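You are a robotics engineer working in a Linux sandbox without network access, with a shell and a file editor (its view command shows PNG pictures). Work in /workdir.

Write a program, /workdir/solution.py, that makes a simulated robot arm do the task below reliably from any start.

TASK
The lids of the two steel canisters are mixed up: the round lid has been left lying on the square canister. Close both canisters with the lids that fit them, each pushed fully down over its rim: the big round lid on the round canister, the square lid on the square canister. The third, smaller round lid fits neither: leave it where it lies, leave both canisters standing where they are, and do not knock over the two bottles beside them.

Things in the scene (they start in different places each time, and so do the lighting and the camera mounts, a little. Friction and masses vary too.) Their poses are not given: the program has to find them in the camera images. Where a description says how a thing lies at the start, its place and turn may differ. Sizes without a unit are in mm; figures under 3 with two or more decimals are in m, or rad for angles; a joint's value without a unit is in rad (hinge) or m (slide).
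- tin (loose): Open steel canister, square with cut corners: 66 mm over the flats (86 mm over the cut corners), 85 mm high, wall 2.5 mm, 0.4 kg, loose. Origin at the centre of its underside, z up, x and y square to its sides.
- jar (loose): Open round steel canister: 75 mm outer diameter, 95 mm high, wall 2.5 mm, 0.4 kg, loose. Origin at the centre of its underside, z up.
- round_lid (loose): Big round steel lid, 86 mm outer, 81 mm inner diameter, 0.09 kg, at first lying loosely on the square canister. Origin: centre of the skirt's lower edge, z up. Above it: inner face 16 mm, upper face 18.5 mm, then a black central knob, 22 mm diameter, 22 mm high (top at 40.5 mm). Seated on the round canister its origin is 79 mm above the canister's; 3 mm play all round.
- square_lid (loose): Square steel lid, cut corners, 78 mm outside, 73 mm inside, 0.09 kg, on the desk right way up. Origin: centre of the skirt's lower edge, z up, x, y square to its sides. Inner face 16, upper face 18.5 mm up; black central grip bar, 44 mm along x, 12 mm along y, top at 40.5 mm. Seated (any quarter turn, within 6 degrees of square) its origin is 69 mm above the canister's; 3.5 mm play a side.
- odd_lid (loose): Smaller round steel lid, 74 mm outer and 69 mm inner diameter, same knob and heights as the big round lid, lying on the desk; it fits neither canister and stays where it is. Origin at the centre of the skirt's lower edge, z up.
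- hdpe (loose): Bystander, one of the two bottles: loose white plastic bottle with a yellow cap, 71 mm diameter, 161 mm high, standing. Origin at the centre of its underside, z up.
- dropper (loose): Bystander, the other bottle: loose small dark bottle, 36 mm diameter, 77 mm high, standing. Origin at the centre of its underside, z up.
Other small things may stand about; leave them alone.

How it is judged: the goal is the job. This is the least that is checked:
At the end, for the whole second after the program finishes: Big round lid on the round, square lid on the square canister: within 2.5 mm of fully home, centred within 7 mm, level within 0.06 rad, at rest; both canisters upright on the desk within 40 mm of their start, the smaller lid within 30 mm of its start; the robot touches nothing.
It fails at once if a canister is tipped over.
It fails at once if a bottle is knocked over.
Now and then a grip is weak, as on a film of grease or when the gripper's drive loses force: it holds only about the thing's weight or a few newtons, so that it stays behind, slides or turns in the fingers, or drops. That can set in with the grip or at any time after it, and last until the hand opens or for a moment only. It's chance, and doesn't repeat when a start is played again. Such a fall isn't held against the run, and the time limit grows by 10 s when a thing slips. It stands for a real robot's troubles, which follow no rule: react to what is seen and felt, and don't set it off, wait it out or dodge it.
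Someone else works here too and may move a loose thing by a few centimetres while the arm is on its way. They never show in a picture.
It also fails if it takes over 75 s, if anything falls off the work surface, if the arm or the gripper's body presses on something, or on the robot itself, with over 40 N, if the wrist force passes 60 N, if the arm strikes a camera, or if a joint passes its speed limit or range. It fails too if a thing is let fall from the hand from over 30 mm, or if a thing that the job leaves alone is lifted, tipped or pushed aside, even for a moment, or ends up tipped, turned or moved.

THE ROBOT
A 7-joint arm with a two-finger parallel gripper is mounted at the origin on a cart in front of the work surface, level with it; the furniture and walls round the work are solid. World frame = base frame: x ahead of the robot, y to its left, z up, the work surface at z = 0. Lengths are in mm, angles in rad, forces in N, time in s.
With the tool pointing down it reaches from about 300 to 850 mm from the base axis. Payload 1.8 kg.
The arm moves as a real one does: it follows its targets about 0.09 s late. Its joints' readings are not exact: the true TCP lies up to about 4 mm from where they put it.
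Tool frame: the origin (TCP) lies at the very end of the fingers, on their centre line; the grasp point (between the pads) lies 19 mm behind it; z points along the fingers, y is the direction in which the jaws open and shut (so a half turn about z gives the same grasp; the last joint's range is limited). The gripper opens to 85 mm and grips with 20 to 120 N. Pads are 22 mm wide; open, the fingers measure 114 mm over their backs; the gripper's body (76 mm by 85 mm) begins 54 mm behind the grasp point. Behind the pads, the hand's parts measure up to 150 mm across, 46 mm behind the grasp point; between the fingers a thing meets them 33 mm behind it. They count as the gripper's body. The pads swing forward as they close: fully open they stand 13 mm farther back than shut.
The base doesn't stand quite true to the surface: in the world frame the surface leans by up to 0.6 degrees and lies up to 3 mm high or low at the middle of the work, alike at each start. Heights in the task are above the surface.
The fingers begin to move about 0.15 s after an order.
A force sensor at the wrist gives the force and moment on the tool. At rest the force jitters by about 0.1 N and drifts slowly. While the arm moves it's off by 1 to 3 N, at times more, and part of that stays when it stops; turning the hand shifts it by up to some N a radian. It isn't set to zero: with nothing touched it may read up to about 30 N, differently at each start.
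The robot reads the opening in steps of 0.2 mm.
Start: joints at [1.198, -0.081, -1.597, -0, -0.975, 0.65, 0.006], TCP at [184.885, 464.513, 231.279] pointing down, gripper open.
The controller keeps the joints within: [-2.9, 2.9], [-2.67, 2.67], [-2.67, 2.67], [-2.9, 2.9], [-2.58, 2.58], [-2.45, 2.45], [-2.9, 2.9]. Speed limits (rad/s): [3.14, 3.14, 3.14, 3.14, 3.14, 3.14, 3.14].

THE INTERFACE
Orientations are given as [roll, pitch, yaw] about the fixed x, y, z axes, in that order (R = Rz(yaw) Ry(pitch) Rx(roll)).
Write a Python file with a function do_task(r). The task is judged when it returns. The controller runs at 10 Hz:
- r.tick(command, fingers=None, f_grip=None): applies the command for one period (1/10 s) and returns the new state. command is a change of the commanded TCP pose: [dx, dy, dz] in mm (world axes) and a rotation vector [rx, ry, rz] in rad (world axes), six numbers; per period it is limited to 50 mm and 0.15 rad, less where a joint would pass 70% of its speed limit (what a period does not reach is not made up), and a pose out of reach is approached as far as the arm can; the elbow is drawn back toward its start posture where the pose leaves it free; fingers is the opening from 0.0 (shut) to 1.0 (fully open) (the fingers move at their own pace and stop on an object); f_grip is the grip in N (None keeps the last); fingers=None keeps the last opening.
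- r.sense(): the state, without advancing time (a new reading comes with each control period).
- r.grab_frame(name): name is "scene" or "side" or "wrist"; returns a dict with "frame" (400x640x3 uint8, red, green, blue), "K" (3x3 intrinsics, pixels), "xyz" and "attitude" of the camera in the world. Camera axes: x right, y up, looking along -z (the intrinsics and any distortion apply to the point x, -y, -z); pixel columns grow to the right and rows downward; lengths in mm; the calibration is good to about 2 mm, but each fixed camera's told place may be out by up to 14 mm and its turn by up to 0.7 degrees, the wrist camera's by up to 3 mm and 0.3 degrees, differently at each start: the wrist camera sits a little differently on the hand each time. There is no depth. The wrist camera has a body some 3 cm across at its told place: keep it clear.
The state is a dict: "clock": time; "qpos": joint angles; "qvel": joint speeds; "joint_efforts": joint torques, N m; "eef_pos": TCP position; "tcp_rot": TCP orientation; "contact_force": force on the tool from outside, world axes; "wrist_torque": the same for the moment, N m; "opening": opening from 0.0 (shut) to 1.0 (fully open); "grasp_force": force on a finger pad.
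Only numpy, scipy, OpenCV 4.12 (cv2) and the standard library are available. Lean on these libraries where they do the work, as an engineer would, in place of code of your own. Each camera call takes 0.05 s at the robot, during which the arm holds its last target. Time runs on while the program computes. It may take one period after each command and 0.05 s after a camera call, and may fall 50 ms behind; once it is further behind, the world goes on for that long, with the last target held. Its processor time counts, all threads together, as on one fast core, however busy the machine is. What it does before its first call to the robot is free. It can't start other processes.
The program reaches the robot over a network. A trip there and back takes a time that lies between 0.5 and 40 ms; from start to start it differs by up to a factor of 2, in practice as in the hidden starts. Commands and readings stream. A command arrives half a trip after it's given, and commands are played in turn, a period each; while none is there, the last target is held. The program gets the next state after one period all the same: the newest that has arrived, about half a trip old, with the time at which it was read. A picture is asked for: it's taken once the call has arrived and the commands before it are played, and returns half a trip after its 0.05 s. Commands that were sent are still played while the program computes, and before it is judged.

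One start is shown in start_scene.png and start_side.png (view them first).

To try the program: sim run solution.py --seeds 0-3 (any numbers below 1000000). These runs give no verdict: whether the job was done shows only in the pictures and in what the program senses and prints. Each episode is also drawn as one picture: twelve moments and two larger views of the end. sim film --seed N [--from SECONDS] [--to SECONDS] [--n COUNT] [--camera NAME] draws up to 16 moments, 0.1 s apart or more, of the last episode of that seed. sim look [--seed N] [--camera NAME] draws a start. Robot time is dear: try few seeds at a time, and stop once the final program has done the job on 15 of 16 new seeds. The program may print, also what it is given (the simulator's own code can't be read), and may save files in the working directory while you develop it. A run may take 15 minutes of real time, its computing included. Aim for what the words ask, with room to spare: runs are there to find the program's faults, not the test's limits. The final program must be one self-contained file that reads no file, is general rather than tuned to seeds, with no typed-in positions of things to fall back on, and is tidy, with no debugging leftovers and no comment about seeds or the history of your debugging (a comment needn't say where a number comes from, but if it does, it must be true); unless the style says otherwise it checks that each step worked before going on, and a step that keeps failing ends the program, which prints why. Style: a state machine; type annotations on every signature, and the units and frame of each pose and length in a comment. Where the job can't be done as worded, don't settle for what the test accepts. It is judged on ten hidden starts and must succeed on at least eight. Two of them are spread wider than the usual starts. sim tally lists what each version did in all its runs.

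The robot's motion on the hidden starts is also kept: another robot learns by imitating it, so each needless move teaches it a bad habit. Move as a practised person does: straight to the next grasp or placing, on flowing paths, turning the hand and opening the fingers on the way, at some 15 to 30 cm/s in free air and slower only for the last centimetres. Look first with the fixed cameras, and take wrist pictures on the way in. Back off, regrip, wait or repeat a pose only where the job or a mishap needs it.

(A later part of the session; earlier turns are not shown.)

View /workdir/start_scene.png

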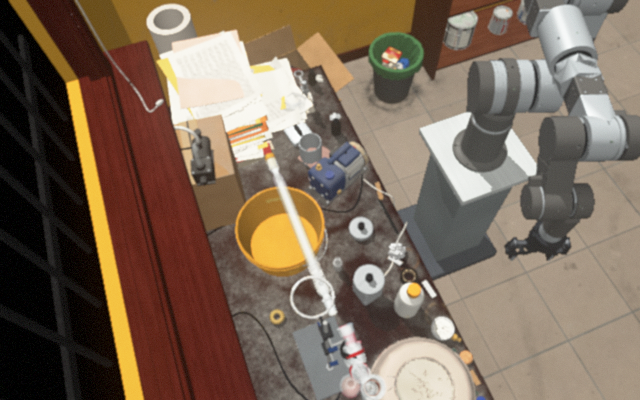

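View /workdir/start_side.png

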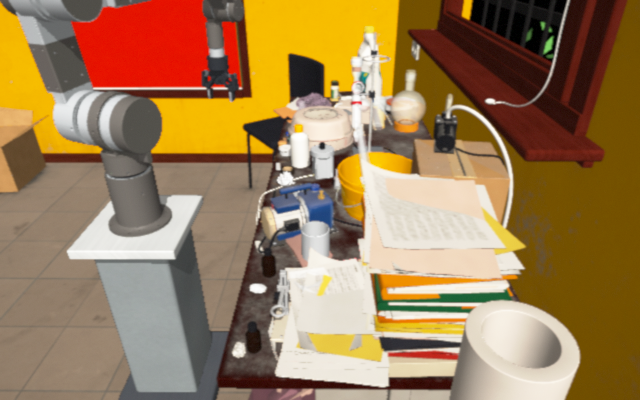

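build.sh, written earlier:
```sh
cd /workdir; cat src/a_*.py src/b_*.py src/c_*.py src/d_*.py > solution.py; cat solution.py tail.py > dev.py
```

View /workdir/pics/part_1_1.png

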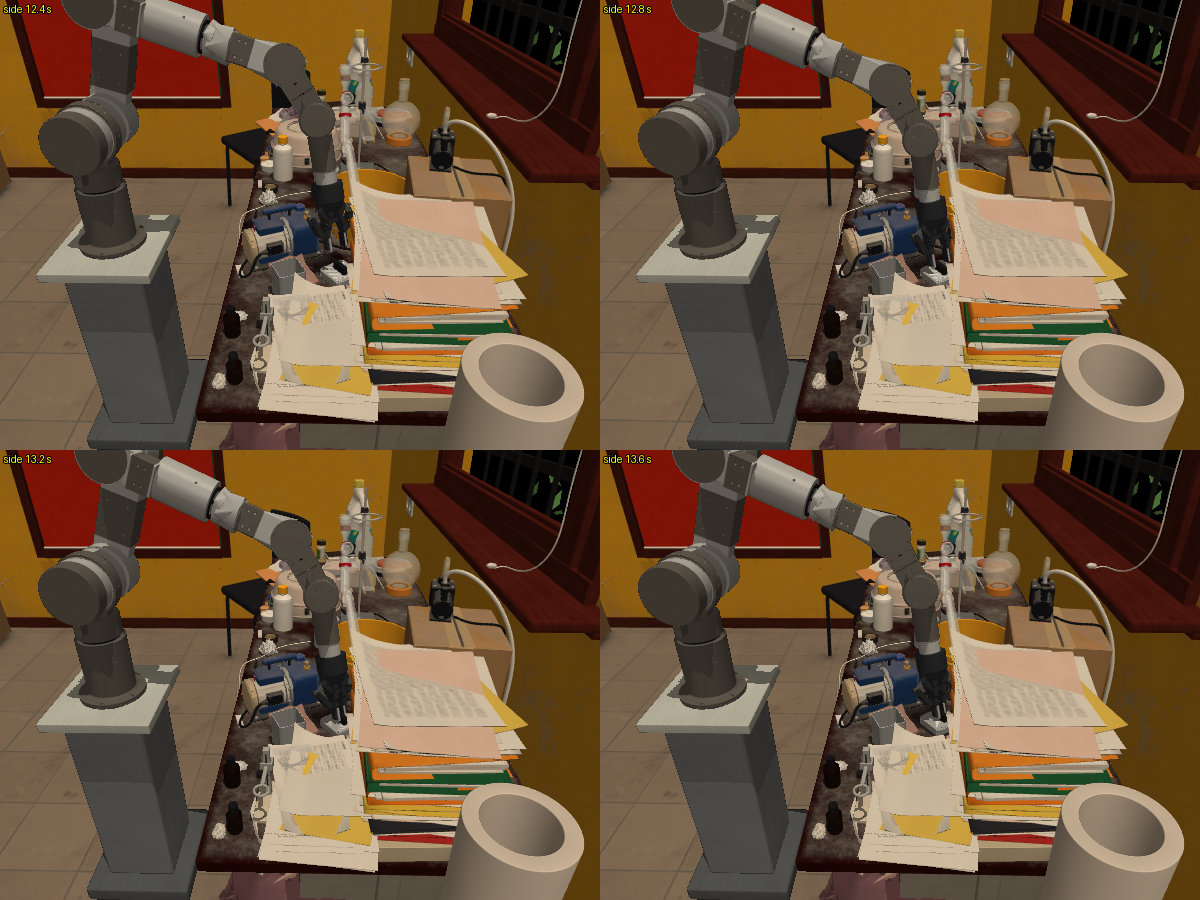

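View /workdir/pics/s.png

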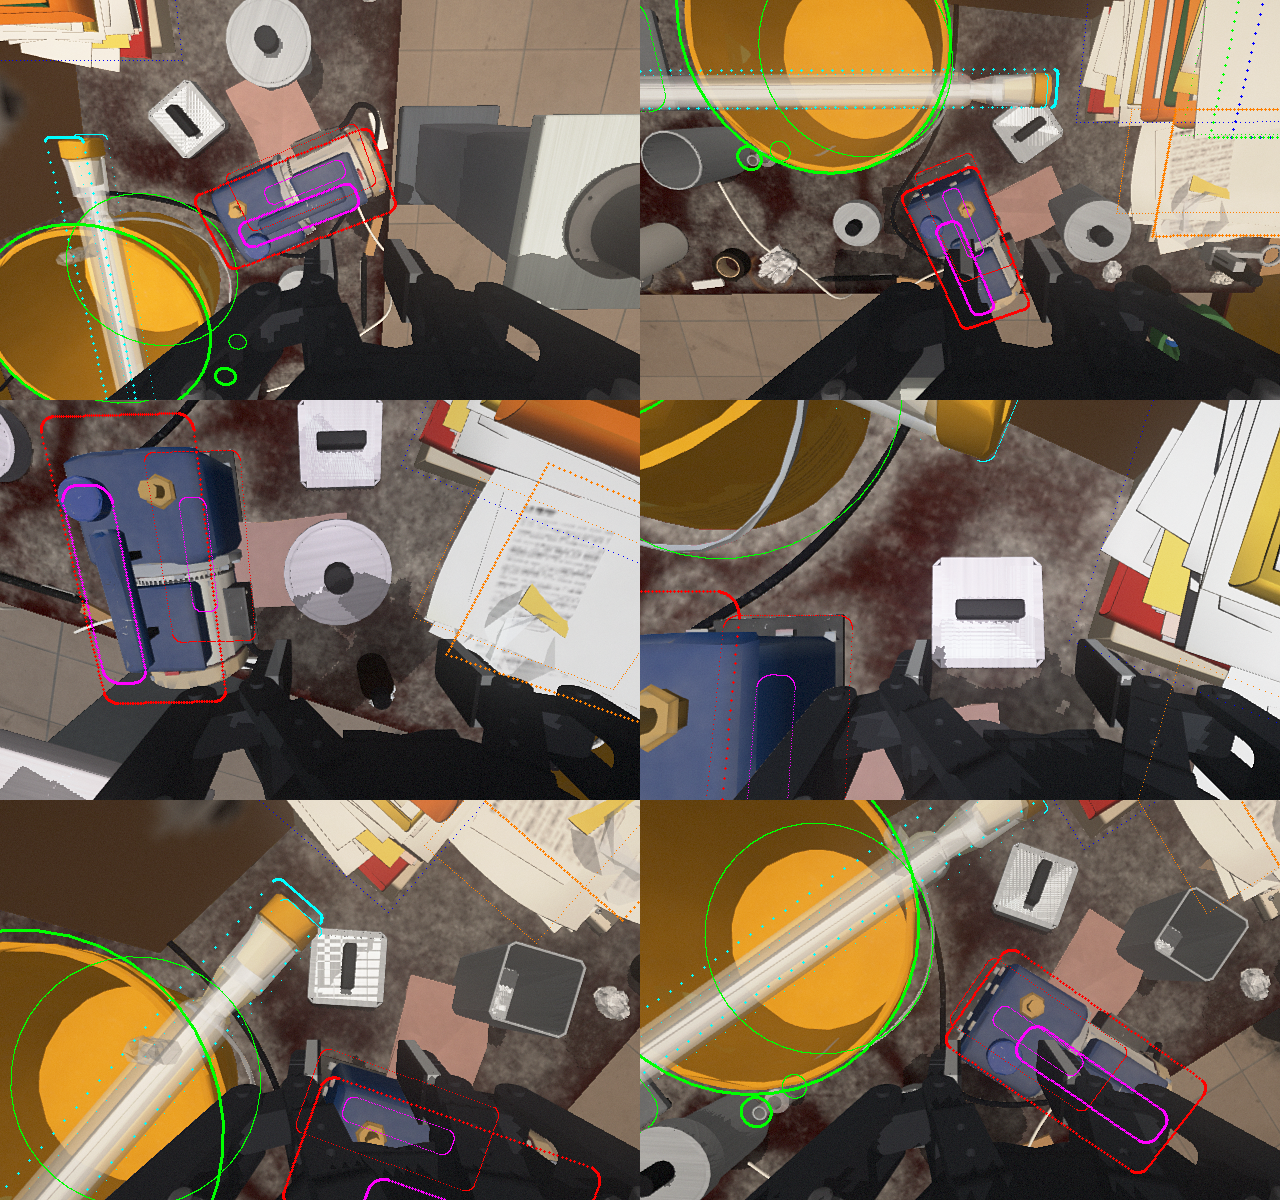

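```bash
cd /workdir; cat > ed.py <<'E'
def sub(path,pairs):
    s=open(path).read()
    for a,b in pairs:
        assert s.count(a)==1,(path,a,s.count(a))
        s=s.replace(a,b)
    open(path,'w').write(s)
def rep(path,a,b,new):
    s=open(path).read();assert s.count(a)==1,a
    i=s.index(a);j=s.index(b,i+1);open(path,'w').write(s[:i]+new+s[j:])
A,B,C,D='src/a_geometry.py','src/b_vision.py','src/c_motion.py','src/d_job.py'
E
python3 - <<'E'
from ed import *
sub(A,[("import Any","import Any, Callable"),("from copy import copy\n",""),
('''def circle(diameter: float) -> Outline:
    angles = np.linspace(0, 2 * np.pi, max(16, round(0.8 * diameter)), endpoint=False)
    normals = np.c_[np.cos(angles), np.sin(angles)]
    return Outline(normals * diameter / 2, normals * diameter / 2, normals)''','''def circle(diameter: float) -> Outline:
    """A round section as the pictures show it, which is a little inside its nominal size."""
    angles = np.linspace(0, 2 * np.pi, max(16, round(0.8 * diameter)), endpoint=False)
    normals = np.c_[np.cos(angles), np.sin(angles)]
    points = normals * 0.988 * diameter / 2
    return Outline(points, points, normals)'''),
('''half_y: float = 0.0, yaw: float = 0.0) -> Array:
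    """An upright prism (mm, world) whose section is a rectangle grown by `radius`."""
    return np.array([x, y, low, high, radius, half_x, half_y, yaw])''','''half_y: float = 0.0, yaw: float = 0.0, coat: float = 0.0) -> Array:
    """An upright prism (mm, world): a rectangle grown by `radius`, and the whole grown by `coat`."""
    return np.array([x, y, low, high, radius, half_x, half_y, yaw, coat])'''),
("block(688, 120, 147, 178, radius=4, half_x=12, half_y=264)\nBUCKET = block(738, 84, 0, 130, radius=136)","block(688, 120, 162, 162, half_y=254, coat=15)"),
("    BUCKET,\n","    block(738, 84, 0, 100, radius=130),                                     # bucket\n    block(738, 84, 100, 130, radius=136),                                   # its rim\n"),
("block(497, -72, 0, 120, radius=10, half_x=92, half_y=38, yaw=0.38),     # pump","block(496, -72, 0, 98, half_x=82, half_y=32, yaw=0.38, coat=16),        # pump"),
("block(492, -68, 0, 152, radius=10, half_x=52, half_y=4, yaw=0.38),      # pump's handle","block(492, -68, 0, 138, half_x=52, yaw=0.38, coat=14),                  # its handle"),
("block(800, -420, 0, 270, half_x=148, half_y=185),  ","block(806, -424, 0, 270, half_x=148, half_y=185),  "),
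("half_y, yaw in blocks","half_y, yaw, coat in blocks"),("np.minimum(nearest, distance)","np.minimum(nearest, distance - coat)")])
rep(B,"\n    def moved(","\n    def project(","")
sub(B,[('''        self.clear = np.pad(np.ones_like(self.tones[3:-3, 3:-3, 0], np.uint8), 3)
''','''        self.clear: Array
        self.unhide()

    def unhide(self) -> None:
        """Mark all but the picture's border as unhidden."""
        self.clear = np.pad(np.ones_like(self.tones[3:-3, 3:-3, 0], np.uint8), 3)
''')])
sub(C,[("MARGIN = 25.0 ","MARGIN = 22.0 "),
("[[0, 0, -back, 44] for back in (112, 150, 190, 235, 280, 325)]","[[0, 0, -back, 43 if back < 160 else 37] for back in (112, 145, 180, 215, 250, 290, 330)]"),
("maxlen=6)","maxlen=9)"),
('''    def halt(self, shift: Array) -> None:
        """Make the measured position plus this shift (mm, world) the target at once."""
        self.references.extend([np.r_[self.state["eef_pos"] + shift, self.command[3:]]] * 3)
''','''    def halt(self, position: Array) -> None:
        """Make this nearby position (mm, world) the target at once, without smoothing."""
        self.references.extend([np.r_[position, self.command[3:]]] * 3)
'''),
('''    x, y, low, high, radius, half_x, half_y, _ = GLASS_TUBE
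    tube = box_points((x - half_x, x + half_x), np.linspace(y - half_y, y + half_y, 12), (low, high))
''','''    x, y, z, _, _, _, half_length, _, radius = GLASS_TUBE
    ends = np.array([-0.75, 0.75]) * radius
    tube = box_points(x + ends, y + np.linspace(-1, 1, 12) * (half_length + radius), z + ends)
''')])
rep(C,"class Route:","    @staticmethod",'''class Route:
    """An arch between two straight pieces, shaped to pass the obstacles, and timed."""

    RISES = (5.0, 35.0, 75.0, 125.0, 190.0)     # of the arch's shoulders (mm)

    def __init__(self, start: Hand, leave: Straight, goal: Hand, arrive: Straight, heading: Array,
                 room: Callable[[Array], Array], sight: Callable[[Array], Array] | None = None) -> None:
        """`heading` is the unit direction (world) in which the hand moves as the arch begins.

        For Hands, `room` gives their clearance (mm), `sight` the share of the target in view.
        """
        polygons = self.polygons(start[:3] + leave.direction * leave.length, leave.direction,
                                 goal[:3] + arrive.direction * arrive.length, arrive.direction, goal[5])
        coarse = self.arches(polygons, start, goal, 20)
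        steps = np.diff(coarse[..., :3], axis=1)
        lengths = np.linalg.norm(steps, axis=2) + 1e-6
        each = np.ones((len(steps), 1, 1))
        headings = np.concatenate([each * heading, steps / lengths[..., None], -each * arrive.direction], 1)
        spans = np.pad(lengths, ((0, 0), (1, 1)), constant_values=15.0)
        spans = (spans[:, 1:] + spans[:, :-1]) / 2
        bending = ((np.diff(headings, axis=1) ** 2).sum(2) / (spans + 2)).sum(1)
        lack = np.maximum(MARGIN - room(coarse), 0)
        cost = lengths.sum(1) + 900 * bending + (0.02 * lack ** 2 * (1 + (lack / 16) ** 2) * spans).sum(1)
        if sight:
            # A picture tells the more, the nearer to the goal's place and turn it is taken.
            far = np.hypot(np.linalg.norm(coarse[..., :3] - goal[:3], axis=2), 130 * (coarse[..., 5] - goal[5]))
            cost -= 700 * (np.clip(2.5 * sight(coarse) - 0.6, 0, 1) * np.exp(-(far / 210) ** 2)).max(1)
        arch = self.arches(polygons[[cost.argmin()]], start, goal, 60)[0]
        self.hands = np.vstack([np.linspace(start, arch[0], 8)[:-1], arch,
                                np.linspace(arch[-1], goal, 8)[1:]])
        self.goal = goal
        self.schedule(leave.speed, arrive.speed)

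    def polygons(self, first: Array, out: Array, last: Array, back: Array, yaw: float) -> Array:
        """Control points (candidates, 6, 3; mm, world) of arches from `first` to `last`.

        Some bow toward the base, and some come in behind the camera of a hand with this yaw.
        """
        inward = -np.r_[(first + last)[:2], 0.0] / np.linalg.norm((first + last)[:2])
        inward *= min(55.0, 0.3 * np.linalg.norm((last - first)[:2]))
        behind = -np.array([np.cos(yaw), np.sin(yaw), 0.0])
        polygons = []
        for rise_out in self.RISES:
            for rise_back in self.RISES:
                a, b = first + out * rise_out, last + back * rise_back
                for corner, bow, swerve in ((0.45, 0, 0), (0.2, 0, 0), (0.3, 1, 0), (0.25, 0, 80)):
                    polygons.append([first, a, a + corner * (b - a) + bow * inward + swerve / 2 * behind,
                                     b - corner * (b - a) + bow * inward + swerve * behind, b, last])
        return np.array(polygons)

''')
sub(C,[("- 0.03) / 0.8,","- 0.03) / 0.75,")])
rep(D,"def grasp_options","GRASPS =",'''def grasp_options(lid: Shape) -> list[Option]:
    """Grasps of the knob or bar: any turn that suits it, upright or leaning about the jaws' axis.

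    Across the bar the jaws may come in a little askew, and turn the lid square as they shut.
    """
    options = []
    turns = np.arange(4) * np.pi / 2 if lid.period else np.arange(16) * np.pi / 8
    leans = (0.0, 0.17, -0.17, 0.3, -0.3, 0.42, -0.42, 0.54, -0.54) if lid.period else (0.0, 0.25, -0.25)
    for turn in turns:
        width = 2 * float((lid.grip.points @ [-np.sin(turn), np.cos(turn)]).max())
        for lean, skew in product(leans, (0.0, 0.3, -0.3) if width < 15 else (0.0,)):
            # The pads reach 7 mm beyond the point at which they meet the middle of the knob or bar.
            height = LID_FACE + TIP_GAP + 11 * abs(np.sin(lean)) + 7 * np.cos(lean)
            offset = make_pose((0, 0, height), (np.pi, lean, turn + skew)) @ make_pose((0, 0, 7))
            options.append(Option(offset, width, 90 * abs(lean) + 80 * abs(skew) + 15 * (width > 30), skew))
    return options


''')
sub(A,[("from typing","from itertools import product\nfrom typing")])
sub(D,[("    cost: float = 0.0\n","    cost: float = 0.0\n    skew: float = 0.0   # by which the shutting jaws turn the lid (rad)\n"),
("TIP_GAP = 4.5 ","TIP_GAP = 5.0 "),("JAW_PLAY = 26.0","JAW_PLAY = 24.0"),
("PRESS_FORCE = 5.0 ","PRESS_FORCE = 4.0 "),
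("        self.grip_faltered = False          # since","        self.option = GRASPS[ROUND_LID][0]   # the grasp or placing being made\n        self.bumped: list[Option] = []      # those that met something on the way\n        self.grip_faltered = False          # since"),
('''        self.in_hand = np.linalg.inv(arm.tcp) @ self.bench.things[self.lid].pose
''','''        squared = self.bench.things[self.lid].pose @ make_pose((0, 0, 0), (0, 0, self.option.skew))
        self.in_hand = np.linalg.inv(arm.tcp) @ squared
'''),
('''        arm.halt(-1.5 * UP)
''','''        # Take the load off again, or the opening fingers would drag the lid and its canister.
        arm.halt(np.r_[arm.command[:2], arm.state["eef_pos"][2] + 0.7])
'''),
('''        if np.linalg.norm(push) > BUMP_FORCE and len(arm.forces) == arm.forces.maxlen:
            arm.halt(4 * push / np.linalg.norm(push))
            arm.forces.clear()
            arm.step()
''','''        if np.linalg.norm(push) > max(BUMP_FORCE, np.linalg.norm(arm.forces[-2] - usual) + 3):
            arm.halt(arm.state["eef_pos"] + 5 * push / np.linalg.norm(push))
            arm.step()
            self.bumped.append(self.option)
'''),
("return abs(proud) < 6 and tilt_of(lid) < 0.09 and gap(lid, canister) < 9","return abs(proud) < 6 and tilt_of(lid) < 0.09 and gap(lid, canister) < 15"),
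("loose_prior(shape, lid.pose, 6.0, 0.1), (10.0","loose_prior(shape, lid.pose, 6.0, 0.03), (10.0"),
])
rep(D,"    def travel(","    def guarded_step",'''    def travel(self, target: Shape) -> None:
        """Move to a grasp or a placing, correcting the route from wrist pictures on the way."""
        arm = self.arm
        leave, self.exit = self.exit, FREE
        route = self.plan(target, leave, leave.direction)
        looks = self.look_times(target, route)
        check = self.check_time(route)
        time, correction, wanted = 0.0, np.zeros(6), np.zeros(6)
        misses, confirmed = 0, False
        while time < route.times[-1]:
            if not looks and not confirmed or misses > (1 if looks else 0):
                raise Mishap(target, "was not seen on the way in")
            remainder = wanted - correction
            correction += remainder / max(1.0, np.linalg.norm(remainder / np.repeat([10, 0.04], 3)))
            if route.left_at(time + PERIOD) > 25 or np.allclose(correction, wanted):
                time += PERIOD
            self.guarded_step(route.at(time) + correction, target)
            if not self.holding and (confirmed or route.left[0] - route.left_at(time) > 3 * leave.length):
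                arm.jaws = self.width + JAW_PLAY
            if self.unchecked:
                if time >= check:
                    self.check_last_lid()
                continue
            if looks and time >= looks[0]:
                looks.pop(0)
                seen, in_view = self.observe(target)
                misses, confirmed = (0, True) if seen else (misses + in_view, confirmed)
            elif self.grip_faltered:
                self.wrist_view()
            else:
                continue
            wanted = self.goal(target, self.option, route.goal[5]) - route.goal
            if np.linalg.norm(wanted[:3]) > 14 or np.linalg.norm(wanted[3:]) > 0.15:
                motion = arm.references[-1][:3] - arm.references[-2][:3]
                speed = float(np.linalg.norm(motion)) + 1e-6
                route = self.plan(target, Straight(UP, 0.0, max(speed / PERIOD, 60.0)), motion / speed)
                looks = self.look_times(target, route)
                time, correction, wanted = 0.0, np.zeros(6), np.zeros(6)

''')
rep(D,"    def spheres(","    def lookouts",'''    def room(self, hands: Array) -> Array:
        """Clearance (mm) of Hands (..., 6), with the held lid or else open for the next grip."""
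        spheres = hand_spheres(self.width + (0 if self.holding else JAW_PLAY), self.arm.mount[:3, 3])
        if self.holding:
            spheres = np.vstack([spheres, lid_spheres(self.lid, self.in_hand)])
        return clearance(hands, spheres, self.bench.obstacles(self.lid))

    def choose(self, target: Shape, start: Hand) -> tuple[Option, Hand]:
        """The grasp or placing that best combines room round the hand, little turning and a view."""
        options = GRASPS[target] if target.grip else SEATS[target]
        pose = self.bench.things[target].pose
        hands = np.array([self.goal(target, option, bearing(pose[:3, 3])) for option in options])
        axes = Rotation.from_euler("xyz", hands[:, 3:]).as_matrix()
        ways = -axes[:, :, 2] if target.grip else np.tile(UP, (len(hands), 1))
        depths = np.array([0, 25, 50, 90] if target.grip else [-HOVER - LID_DEPTH, 0, 25, 60])
        approaches = hands[:, None] + depths[:, None] * np.pad(ways, ((0, 0), (0, 3)))[:, None]
        beneath = [s for s in (JAR, TIN) if gap(self.bench.things[s].pose, pose) < 45]
        blocks = self.bench.obstacles(self.lid, *beneath)
        widths = np.array([option.width or self.width for option in options]).round()
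        room = np.zeros(len(options))
        for width in np.unique(widths):
            spheres = hand_spheres(width + JAW_PLAY, self.arm.mount[:3, 3])
            # A route can bend away from what is beside the far end of the approach.
            room[widths == width] = (clearance(approaches[widths == width], spheres, blocks) + [0, 0, 3, 12]).min(1)
        way = pose[:2, 3] - start[:2]
        # The camera sits on the hand's x side: ahead of the fingers it sees the target longest.
        leading = axes[:, :2, 0] @ way / max(np.linalg.norm(way), 120.0)
        off_centre = np.abs(hands[:, 5] - np.arctan2(hands[:, 1], hands[:, 0]))
        cost = np.array([option.cost - 12 * (option is self.option) + 80 * self.bumped.count(option)
                         for option in options])
        cost += 1.2 * np.maximum(18 - room, 0) + 8 * np.maximum(7 - room, 0)
        cost += 7 * (hands[:, 5] - start[5]) ** 2 + 3 * off_centre ** 2 + 1e4 * (off_centre > WRIST_RANGE)
        cost += 10 * np.maximum(-leading, 0) if target.grip else 30 * np.maximum(-leading, 0) - 22 * leading
        self.best_room = room[cost.argmin()]
        return options[cost.argmin()], hands[cost.argmin()]

    def plan(self, target: Shape, leave: Straight, heading: Array) -> Route:
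        """Choose how to grasp or place, and the route there from the newest target."""
        start = self.arm.reference
        self.option, goal = self.choose(target, start)
        self.width = self.option.width or self.width
        arrive = Straight(backward(goal), 26.0, 45.0) if target.grip else Straight(UP, 18.0, 40.0)
        return Route(start, leave, goal, arrive, heading, self.room, partial(self.sight, target))

    def move_to(self, goal: Hand) -> None:
        """Move to a pose in free air and stop there."""
        leave, self.exit = self.exit, FREE
        route = Route(self.arm.reference, leave, goal, Straight(-UP, 0.0, 60.0), leave.direction, self.room)
        for time in np.arange(PERIOD, route.times[-1] + 3 * PERIOD, PERIOD):
            self.guarded_step(route.at(time), self.missing)

''')
rep(D,"        near = near[np.argsort","        stops = ",'''        near = near[(self.room(near) > 15) & (self.sight(shape, near) > 0.8)
                    & (np.hypot(near[:, 0], near[:, 1]) > 330)
                    & (np.abs(angles[2] - np.arctan2(near[:, 1], near[:, 0])) < WRIST_RANGE)]
        first = sorted(near, key=lambda hand: np.linalg.norm(hand[:3] - here[:3]))[:1]
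''')
rep(D,"    def share_in_view","    def wrist_view",'''    def sight(self, shape: Shape, hands: Array) -> Array:
        """The share of a thing's upper edge that the wrist camera would see from Hands (..., 6)."""
        lens = self.arm.lens
        tcp = lens.camera @ np.linalg.inv(self.arm.mount)
        lens.unhide()
        hide_hand(lens, tcp, self.width + (0 if self.holding else JAW_PLAY))
        if self.holding:
            hide_lid(lens, self.lid, tcp @ self.in_hand)
        rim = cylinder_points(np.zeros(2), shape.outline.points.max(), shape.top, shape.top)[:24]
        flat = hands.reshape(-1, 6)
        turns = Rotation.from_euler("xyz", flat[:, 3:]).as_matrix()
        in_tool = (rim + self.bench.things[shape].pose[:3, 3] - flat[:, None, :3]) @ turns
        return sample(lens.clear, lens.project(transform(tcp, in_tool))).mean(1).reshape(hands.shape[:-1])

    def look_times(self, target: Shape, route: Route) -> list[float]:
        """When to take pictures: as the target first shows well, as it last does, and in between."""
        times = np.arange(2.5 * PERIOD, route.times[-1] + PERIOD, PERIOD) + PERIOD / 2
        shares = self.sight(target, np.array([route.at(time - PICTURE_LAG) for time in times]))
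        shares *= [50 < route.left_at(time - PICTURE_LAG) < 290 for time in times]
        good = list(times[shares >= np.clip(shares.max(), 0.25, 0.5)] - PERIOD / 2)
        if len(good) < 4:
            return good[-1:]
        return [good[0], good[len(good) // 2], good[-1]] if len(good) > 6 else [good[0], good[-1]]

    def check_time(self, route: Route) -> float:
        """When the lid just let go shows best, early on the route that leaves it."""
        if not self.unchecked:
            return 0.0
        times = np.arange(2, 8) * PERIOD
        shares = self.sight(self.unchecked[0], np.array([route.at(time - PICTURE_LAG) for time in times]))
        return float(times[np.minimum(shares, 0.8).argmax()]) - PERIOD / 2

''')
sub(D,[('''    def observe(self, target: Shape) -> bool:
        """Take a picture on the way in; False if it does not show the target."""''','''    def observe(self, target: Shape) -> tuple[bool, bool]:
        """Take a picture on the way in: whether it shows the target, and whether it should."""'''),
("        return seen\n","        return seen, trace(view, target, bench.things[target].pose).seen > 0.45\n"),
("@dataclass\nclass Option","@dataclass(eq=False)\nclass Option"),
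("    width: float        # of the knob or bar between the jaws (mm)","    width: float = 0.0  # of the knob or bar between the jaws (mm); 0 for a placing"),
("GRASPS = {lid: grasp_options(lid) for lid, _ in PAIRS}\n\n\n",""),
("seat_options(canister: Shape, width: float)","seat_options(canister: Shape)"),
("(0, 0, turn)), width) for turn in turns]\n","(0, 0, turn))) for turn in turns]\n\n\nGRASPS = {lid: grasp_options(lid) for lid, _ in PAIRS}\nSEATS = {canister: seat_options(canister) for _, canister in PAIRS}\n")])
sub(A,[("from itertools","from functools import partial\nfrom itertools")])
rep('tail.py',"def _pl","_wrap(Bench,'track'",'''def _pl(s,r,t,*a):
    _say('plan',t.name,r.goal,'w%.0f skew %.1f room %.0f'%(s.width,s.option.skew,s.best_room),'len %.0f T %.1f top %.0f'%(r.left[0],r.times[-1],r.hands[:,2].max()),'minclear %.0f'%s.room(r.hands[8:-8]).min())
''')
E
sh build.sh; cat > t5.py <<'E'
from common import *
import solution as m,sys,time,copy,os
np.set_printoptions(precision=1,suppress=True,linewidth=200)
D=load();rng=np.random.default_rng(0)
class R:
    def __init__(s,d): s.d=d
    def sense(s): return s.d['s']
    def grab_frame(s,n): return s.d[n]
ims=[];tot=[]
for i,d in enumerate(D):
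    J=m.Job(R(d));B=J.bench;B.white_bottle_checked=True
    B.things[m.TIN].estimate.pose=m.make_pose(B.things[m.TIN].pose[:3,3],(0,0,rng.uniform(0,1.57)))
    im=ortho(d['scene'],60,170,780,-450,520,2.5);sd=np.zeros((120,im.shape[1],3),np.uint8);line='%2d'%i;T=0;k=0
    for lid,can in m.PAIRS:
        for tg in (lid,can):
            t=time.process_time();r=J.plan(tg,J.exit,J.exit.direction);lk=J.look_times(tg,r);t=time.process_time()-t
            last=r.at(lk[-1]+.05-.2) if lk else None
            line+=' | y%4.1f l%4.1f w%2.0f%s r%3.0f c%3.0f T%.1f z%3.0f n%d d%3.0f'%(r.goal[5],r.goal[4],J.width,'s' if J.option.skew else ' ',J.best_room,J.room(r.hands[8:-8]).min(),r.times[-1],r.hands[:,2].max(),len(lk),np.linalg.norm((last-r.goal)[:2]) if lk else 999);T+=r.times[-1]
            c=[(255,255,0),(255,0,0),(0,255,255),(0,255,0)][k];k+=1
            cv2.polylines(im,[np.c_[(520-r.hands[:,1])/2.5,(780-r.hands[:,0])/2.5].astype(np.int32)],0,c,1,cv2.LINE_AA)
            cv2.polylines(sd,[np.c_[(520-r.hands[:,1])/2.5,(310-r.hands[:,2])/2.5].astype(np.int32)],0,c,1,cv2.LINE_AA)
            g=r.goal.copy()
            if tg is lid:
                J.in_hand=np.linalg.inv(m.hand_pose(g))@m.level(B.things[lid].pose)@m.make_pose((0,0,0),(0,0,J.option.skew));J.exit=m.Straight(m.backward(g),22,60)
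            else:
                g[2]-=23;B.things[lid].estimate.pose=m.hand_pose(g)@J.in_hand;J.in_hand=None;J.exit=m.Straight(m.backward(g),24,80);J.todo=[m.PAIRS[1]]
            J.arm.references.extend([g]*3)
    print(line,'%.1f'%T,'%.0fms'%(t*1000));tot.append(T);cv2.putText(sd,str(i),(5,110),0,.5,(255,255,255),1);ims.append(np.vstack([im[20:190],sd]))
print(np.mean(tot))
save('pics/s.png',np.vstack([np.hstack(ims[i:i+4]) for i in range(0,24,4)]))
E
OPENBLAS_NUM_THREADS=1 python3 t5.py
```

View /workdir/pics/s.png

```text
 0 | y 0.0 l 0.0 w21  r 33 c 34 T3.6 z255 n3 d 14 | y 0.0 l 0.0 w21  r 12 c 13 T3.1 z244 n3 d 34 | y 0.7 l-0.4 w44  r  9 c  8 T2.8 z189 n2 d 20 | y-0.6 l-0.4 w44  r 54 c 11 T2.0 z172 n1 d 57 11.5 51ms
 1 | y 0.0 l 0.0 w21  r 87 c 55 T2.3 z255 n3 d 17 | y-1.0 l 0.0 w21  r 62 c 26 T2.9 z243 n3 d 37 | y 0.4 l 0.0 w12  r 19 c 15 T2.6 z173 n3 d  1 | y 0.4 l 0.0 w12  r 79 c 23 T1.6 z162 n3 d 40 9.5 65ms
 2 | y-0.0 l 0.0 w21  r 14 c 42 T3.8 z255 n3 d 15 | y 0.8 l 0.0 w21  r 48 c 16 T2.9 z202 n3 d 23 | y-0.2 l 0.0 w12  r 13 c 15 T1.6 z152 n3 d  9 | y-1.5 l 0.0 w12  r 10 c  9 T3.0 z249 n2 d 26 11.4 69ms
 3 | y 1.2 l 0.0 w22  r 11 c 27 T2.4 z255 n3 d 18 | y-0.4 l 0.0 w22  r 51 c 19 T3.4 z247 n3 d 43 | y-1.3 l 0.0 w44  r 19 c 18 T1.7 z185 n3 d  4 | y 1.6 l 0.0 w44  r -4 c  3 T3.6 z228 n2 d 43 11.1 77ms
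 4 | y-0.0 l 0.0 w21  r 42 c 54 T3.8 z255 n3 d 25 | y 0.8 l 0.0 w21  r 41 c 18 T3.4 z202 n2 d 32 | y 0.5 l 0.0 w12  r 27 c 15 T1.7 z151 n2 d 11 | y-0.3 l 0.0 w12  r 41 c 20 T3.0 z224 n3 d 62 11.8 71ms
 5 | y 0.0 l 0.0 w21  r 55 c 50 T2.3 z255 n3 d 10 | y-0.5 l 0.0 w21  r 10 c  6 T2.1 z254 n2 d 25 | y 0.3 l 0.5 w12s r  6 c 12 T2.7 z161 n3 d 30 | y 1.4 l 0.5 w12  r 25 c 11 T3.5 z260 n3 d  1 10.6 66ms
 6 | y 0.0 l 0.0 w21  r 66 c 55 T3.6 z255 n3 d 19 | y 1.3 l 0.0 w21  r 15 c  1 T3.8 z249 n2 d 22 | y 0.8 l 0.0 w12  r 51 c 18 T2.2 z193 n2 d  2 | y-0.6 l 0.0 w12  r 56 c 22 T3.2 z228 n3 d 38 12.8 71ms
 7 | y 1.2 l 0.0 w22  r 44 c 32 T2.3 z255 n3 d  9 | y-0.4 l 0.0 w22  r 25 c 26 T3.1 z210 n3 d 58 | y 0.4 l-0.3 w44  r  4 c  9 T1.5 z149 n3 d 26 | y 1.1 l-0.3 w44  r 39 c-11 T3.4 z219 n3 d 55 10.3 73ms
 8 | y 0.0 l 0.0 w21  r 33 c 42 T2.3 z255 n3 d 18 | y-0.8 l 0.0 w21  r 31 c 24 T2.7 z210 n3 d 34 | y 0.6 l-0.5 w12s r  4 c 15 T2.0 z151 n3 d 35 | y 0.9 l-0.5 w12  r 52 c  0 T3.5 z316 n1 d105 10.5 47ms
 9 | y-0.0 l 0.0 w21  r 25 c 25 T2.3 z255 n3 d 16 | y-1.1 l 0.0 w21  r 59 c 22 T3.3 z243 n3 d 38 | y-1.8 l 0.0 w12  r 12 c 12 T1.6 z149 n3 d 29 | y-0.1 l 0.0 w12  r 27 c 13 T3.4 z229 n3 d 29 10.6 42ms
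10 | y 0.0 l 0.0 w21  r 38 c 29 T3.5 z255 n3 d 13 | y 0.8 l 0.0 w21  r 53 c 20 T2.9 z201 n3 d 27 | y 0.4 l-0.3 w44  r  7 c 20 T2.9 z169 n3 d 17 | y-1.9 l-0.3 w44  r 33 c -7 T2.8 z223 n1 d 58 12.0 45ms
11 | y-0.0 l 0.0 w21  r 62 c 55 T2.3 z255 n3 d 15 | y-0.8 l 0.0 w21  r 21 c 21 T2.8 z243 n3 d 39 | y-0.5 l 0.0 w44  r 19 c 17 T2.1 z172 n3 d  1 | y 0.0 l 0.0 w44  r 47 c 18 T1.9 z160 n3 d 46 9.2 68ms
12 | y 0.0 l 0.0 w21  r 39 c 36 T3.6 z255 n3 d 19 | y 0.8 l 0.0 w21  r 42 c 18 T2.9 z201 n3 d 37 | y-0.4 l 0.0 w12  r 22 c 15 T1.8 z151 n2 d 11 | y-0.2 l 0.0 w12  r 36 c 15 T2.8 z224 n3 d 59 11.1 68ms
13 | y 0.0 l 0.0 w21  r 55 c 47 T3.5 z255 n3 d 18 | y 0.8 l 0.0 w21  r 73 c 20 T3.0 z202 n2 d 34 | y 0.9 l 0.0 w12  r 30 c 15 T1.8 z152 n1 d  8 | y 0.1 l 0.0 w12  r 53 c 23 T2.7 z229 n3 d 48 11.0 69ms
14 | y-0.0 l 0.0 w21  r 33 c 29 T3.5 z255 n3 d 25 | y 0.0 l 0.0 w21  r 12 c  8 T3.0 z246 n3 d 36 | y 0.5 l 0.0 w12  r 66 c 13 T1.7 z151 n1 d  7 | y-0.4 l 0.0 w12  r 32 c 16 T2.7 z204 n3 d 39 10.9 69ms
15 | y 0.0 l 0.0 w21  r 30 c 30 T2.4 z255 n3 d 10 | y-1.1 l 0.0 w21  r 50 c 24 T2.9 z210 n3 d 28 | y-0.3 l-0.5 w12s r  4 c 15 T1.7 z151 n3 d 30 | y 0.3 l-0.5 w12  r 51 c  2 T3.1 z208 n2 d 84 10.0 43ms
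16 | y 0.0 l 0.0 w21  r 27 c 35 T2.2 z255 n3 d 17 | y-0.8 l 0.0 w21  r 43 c 24 T3.3 z243 n3 d 44 | y 0.0 l 0.0 w12  r 14 c 15 T2.6 z172 n3 d  2 | y 1.4 l 0.0 w12  r 54 c 18 T2.0 z160 n3 d 50 10.1 53ms
17 | y-0.0 l 0.0 w21  r 33 c 33 T3.5 z255 n3 d 22 | y 1.0 l 0.0 w21  r 15 c 17 T2.9 z201 n3 d 24 | y 1.5 l 0.0 w12  r 19 c 15 T1.5 z152 n2 d  7 | y-0.7 l 0.0 w12  r 19 c 16 T3.1 z204 n3 d 33 11.0 43ms
18 | y-0.0 l 0.0 w21  r 54 c 46 T3.5 z255 n3 d 18 | y 0.8 l 0.0 w21  r 34 c 21 T3.3 z202 n2 d 35 | y 0.9 l 0.0 w12  r 22 c 15 T3.3 z172 n3 d  2 | y 2.0 l 0.0 w12  r 72 c 22 T1.8 z162 n2 d 27 11.9 46ms
19 | y 0.4 l 0.0 w22  r 19 c 23 T3.8 z255 n3 d 15 | y 0.9 l 0.0 w22  r 12 c 16 T3.4 z202 n2 d 27 | y 0.3 l-0.4 w12  r  8 c 15 T3.0 z165 n3 d 24 | y-0.9 l-0.4 w12  r 21 c 18 T1.9 z167 n2 d 61 12.0 43ms
20 | y-0.0 l 0.0 w21  r 53 c 40 T3.6 z255 n3 d 14 | y 0.8 l 0.0 w21  r 37 c 19 T3.0 z202 n2 d 26 | y 0.2 l 0.0 w12  r 19 c 15 T1.7 z151 n2 d  8 | y-1.5 l 0.0 w12  r 60 c 18 T2.6 z224 n2 d 43 10.8 43ms
21 | y-0.0 l 0.0 w21  r 69 c 55 T2.3 z255 n3 d 17 | y-0.8 l 0.0 w21  r 44 c 25 T3.0 z243 n3 d 49 | y 0.3 l 0.0 w12  r 16 c 15 T2.4 z172 n3 d  1 | y 0.2 l 0.0 w12  r 58 c 15 T1.6 z158 n2 d 37 9.4 43ms
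22 | y-0.0 l 0.0 w21  r 60 c 50 T2.3 z255 n3 d 17 | y-1.0 l 0.0 w21  r 45 c 23 T2.8 z210 n3 d 30 | y-0.3 l 0.0 w12  r 24 c 15 T1.5 z151 n3 d  9 | y 1.1 l 0.0 w12  r 53 c 26 T3.0 z224 n3 d 33 9.7 40ms
23 | y-0.0 l 0.0 w21  r 47 c 40 T3.6 z255 n3 d 16 | y 0.8 l 0.0 w21  r 33 c 20 T3.3 z202 n2 d 25 | y-0.4 l 0.0 w12  r 23 c 15 T3.1 z190 n3 d  4 | y-2.1 l 0.0 w12  r 44 c  7 T2.2 z160 n3 d 41 12.3 45ms
24 | y-0.0 l 0.0 w21  r 23 c 24 T3.6 z255 n3 d 23 | y 0.8 l 0.0 w21  r 18 c 19 T3.4 z202 n2 d 32 | y 0.0 l 0.0 w12  r 50 c 15 T2.0 z151 n2 d 16 | y-0.6 l 0.0 w12  r 23 c 16 T2.7 z224 n3 d 48 11.8 42ms
25 | y 0.0 l 0.0 w21  r 39 c 36 T2.3 z255 n3 d 10 | y-1.0 l 0.0 w21  r 58 c 24 T3.1 z210 n3 d 43 | y-0.6 l 0.0 w12  r 35 c 17 T2.3 z190 n3 d 15 | y 0.6 l 0.0 w12  r 38 c 27 T2.0 z158 n3 d 31 9.7 42ms
26 | y 0.4 l 0.0 w22  r 17 c 19 T3.7 z255 n3 d 17 | y 1.2 l 0.0 w22  r 32 c  9 T3.5 z216 n2 d 30 | y 0.4 l-0.2 w12  r 15 c 19 T2.2 z190 n3 d 17 | y-0.0 l-0.2 w12  r 20 c 13 T2.9 z227 n3 d 64 12.3 46ms
27 | y 0.0 l 0.0 w21  r 43 c 43 T2.4 z255 n3 d 10 | y-1.1 l 0.0 w21  r 77 c 20 T3.1 z243 n3 d 33 | y-2.6 l 0.5 w12  r 13 c 14 T2.2 z149 n3 d 42 | y-1.6 l 0.5 w12  r 37 c 15 T3.3 z255 n2 d  3 11.0 43ms
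28 | y 0.0 l 0.0 w21  r 87 c 55 T2.2 z255 n3 d 14 | y-0.8 l 0.0 w21  r 48 c 23 T3.1 z243 n3 d 43 | y 0.9 l 0.0 w12  r 19 c 15 T2.6 z172 n3 d  1 | y 1.1 l 0.0 w12  r 81 c 23 T1.6 z162 n3 d 34 9.5 42ms
29 | y 1.2 l 0.0 w22  r 31 c 31 T2.4 z255 n3 d 10 | y-0.4 l 0.0 w22  r 75 c 24 T3.5 z243 n3 d 53 | y 0.1 l 0.0 w44  r 18 c 23 T1.5 z152 n3 d  7 | y 1.0 l 0.0 w44  r 26 c 25 T3.3 z224 n2 d 42 10.7 44ms
30 | y-0.0 l 0.0 w21  r 38 c 33 T3.5 z255 n3 d 23 | y 0.8 l 0.0 w21  r 45 c 18 T2.7 z201 n3 d 29 | y-0.0 l-0.5 w12s r  4 c 20 T2.7 z189 n3 d 29 | y-2.1 l-0.5 w12  r 49 c  5 T2.4 z153 n3 d 55 11.3 42ms
31 | y 0.0 l 0.0 w21  r 39 c 50 T2.3 z255 n3 d 11 | y-0.8 l 0.0 w21  r 36 c 19 T2.8 z243 n3 d 36 | y 0.2 l 0.0 w12  r 16 c 17 T2.5 z193 n3 d  2 | y 0.6 l 0.0 w12  r 44 c 20 T1.6 z162 n3 d 41 9.2 44ms
32 | y 0.0 l 0.0 w21  r 30 c 31 T3.7 z255 n3 d 15 | y 0.8 l 0.0 w21  r 39 c 19 T3.4 z202 n2 d 29 | y 1.3 l 0.0 w12  r 25 c 15 T2.0 z151 n1 d 11 | y 0.2 l 0.0 w12  r 29 c 18 T2.9 z229 n3 d 57 11.9 43ms
33 | y 0.0 l 0.0 w21  r 42 c 30 T3.5 z255 n3 d 13 | y 0.8 l 0.0 w21  r 39 c 19 T2.9 z201 n3 d 32 | y 0.6 l 0.0 w12  r 68 c 15 T1.6 z151 n1 d 11 | y-0.4 l 0.0 w12  r 48 c 18 T2.7 z205 n3 d 53 10.7 43ms
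34 | y 0.0 l 0.0 w21  r 71 c 55 T3.6 z255 n3 d 20 | y 0.3 l 0.0 w21  r 20 c 19 T3.3 z244 n3 d 38 | y 1.0 l 0.0 w12  r 16 c 15 T1.9 z152 n1 d 11 | y-0.7 l 0.0 w12  r 74 c 23 T2.7 z224 n3 d 59 11.5 40ms
35 | y 0.0 l 0.0 w21  r 34 c 34 T2.2 z255 n3 d 15 | y-1.0 l 0.0 w21  r 27 c 23 T3.4 z247 n2 d 29 | y-0.6 l 0.0 w12  r 33 c 15 T2.5 z172 n3 d  2 | y 0.5 l 0.0 w12  r 20 c 24 T1.9 z158 n3 d 43 10.0 42ms
36 | y 1.2 l 0.0 w22  r 32 c 33 T2.3 z255 n3 d 11 | y-0.4 l 0.0 w22  r 46 c 21 T3.6 z243 n3 d 68 | y-0.0 l 0.0 w12  r 74 c 18 T2.6 z190 n3 d 13 | y 0.8 l 0.0 w12  r 24 c 18 T2.6 z230 n3 d 28 11.0 41ms
37 | y-0.0 l 0.0 w21  r 24 c 31 T3.7 z255 n3 d 19 | y 0.8 l 0.0 w21  r 55 c 18 T3.0 z202 n2 d 36 | y-0.2 l 0.0 w12  r 31 c 15 T1.8 z151 n2 d 13 | y-0.2 l 0.0 w12  r 20 c 22 T2.7 z224 n3 d 61 11.1 40ms
38 | y-0.0 l 0.0 w21  r 42 c 36 T2.2 z255 n3 d 10 | y-1.0 l 0.0 w21  r 30 c 25 T3.7 z247 n2 d 36 | y-0.5 l 0.0 w44  r 23 c 17 T2.6 z172 n3 d  2 | y-0.1 l 0.0 w44  r 29 c 28 T2.0 z158 n3 d 61 10.6 39ms
39 | y 0.0 l 0.0 w21  r 59 c 34 T3.5 z255 n3 d 22 | y 1.1 l 0.0 w21  r 11 c 20 T3.3 z202 n2 d 30 | y-0.8 l-0.3 w12  r 16 c 14 T3.0 z169 n3 d 18 | y-1.0 l-0.3 w12  r 68 c 16 T1.7 z164 n1 d 90 11.5 41ms
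10.884000933440245
```

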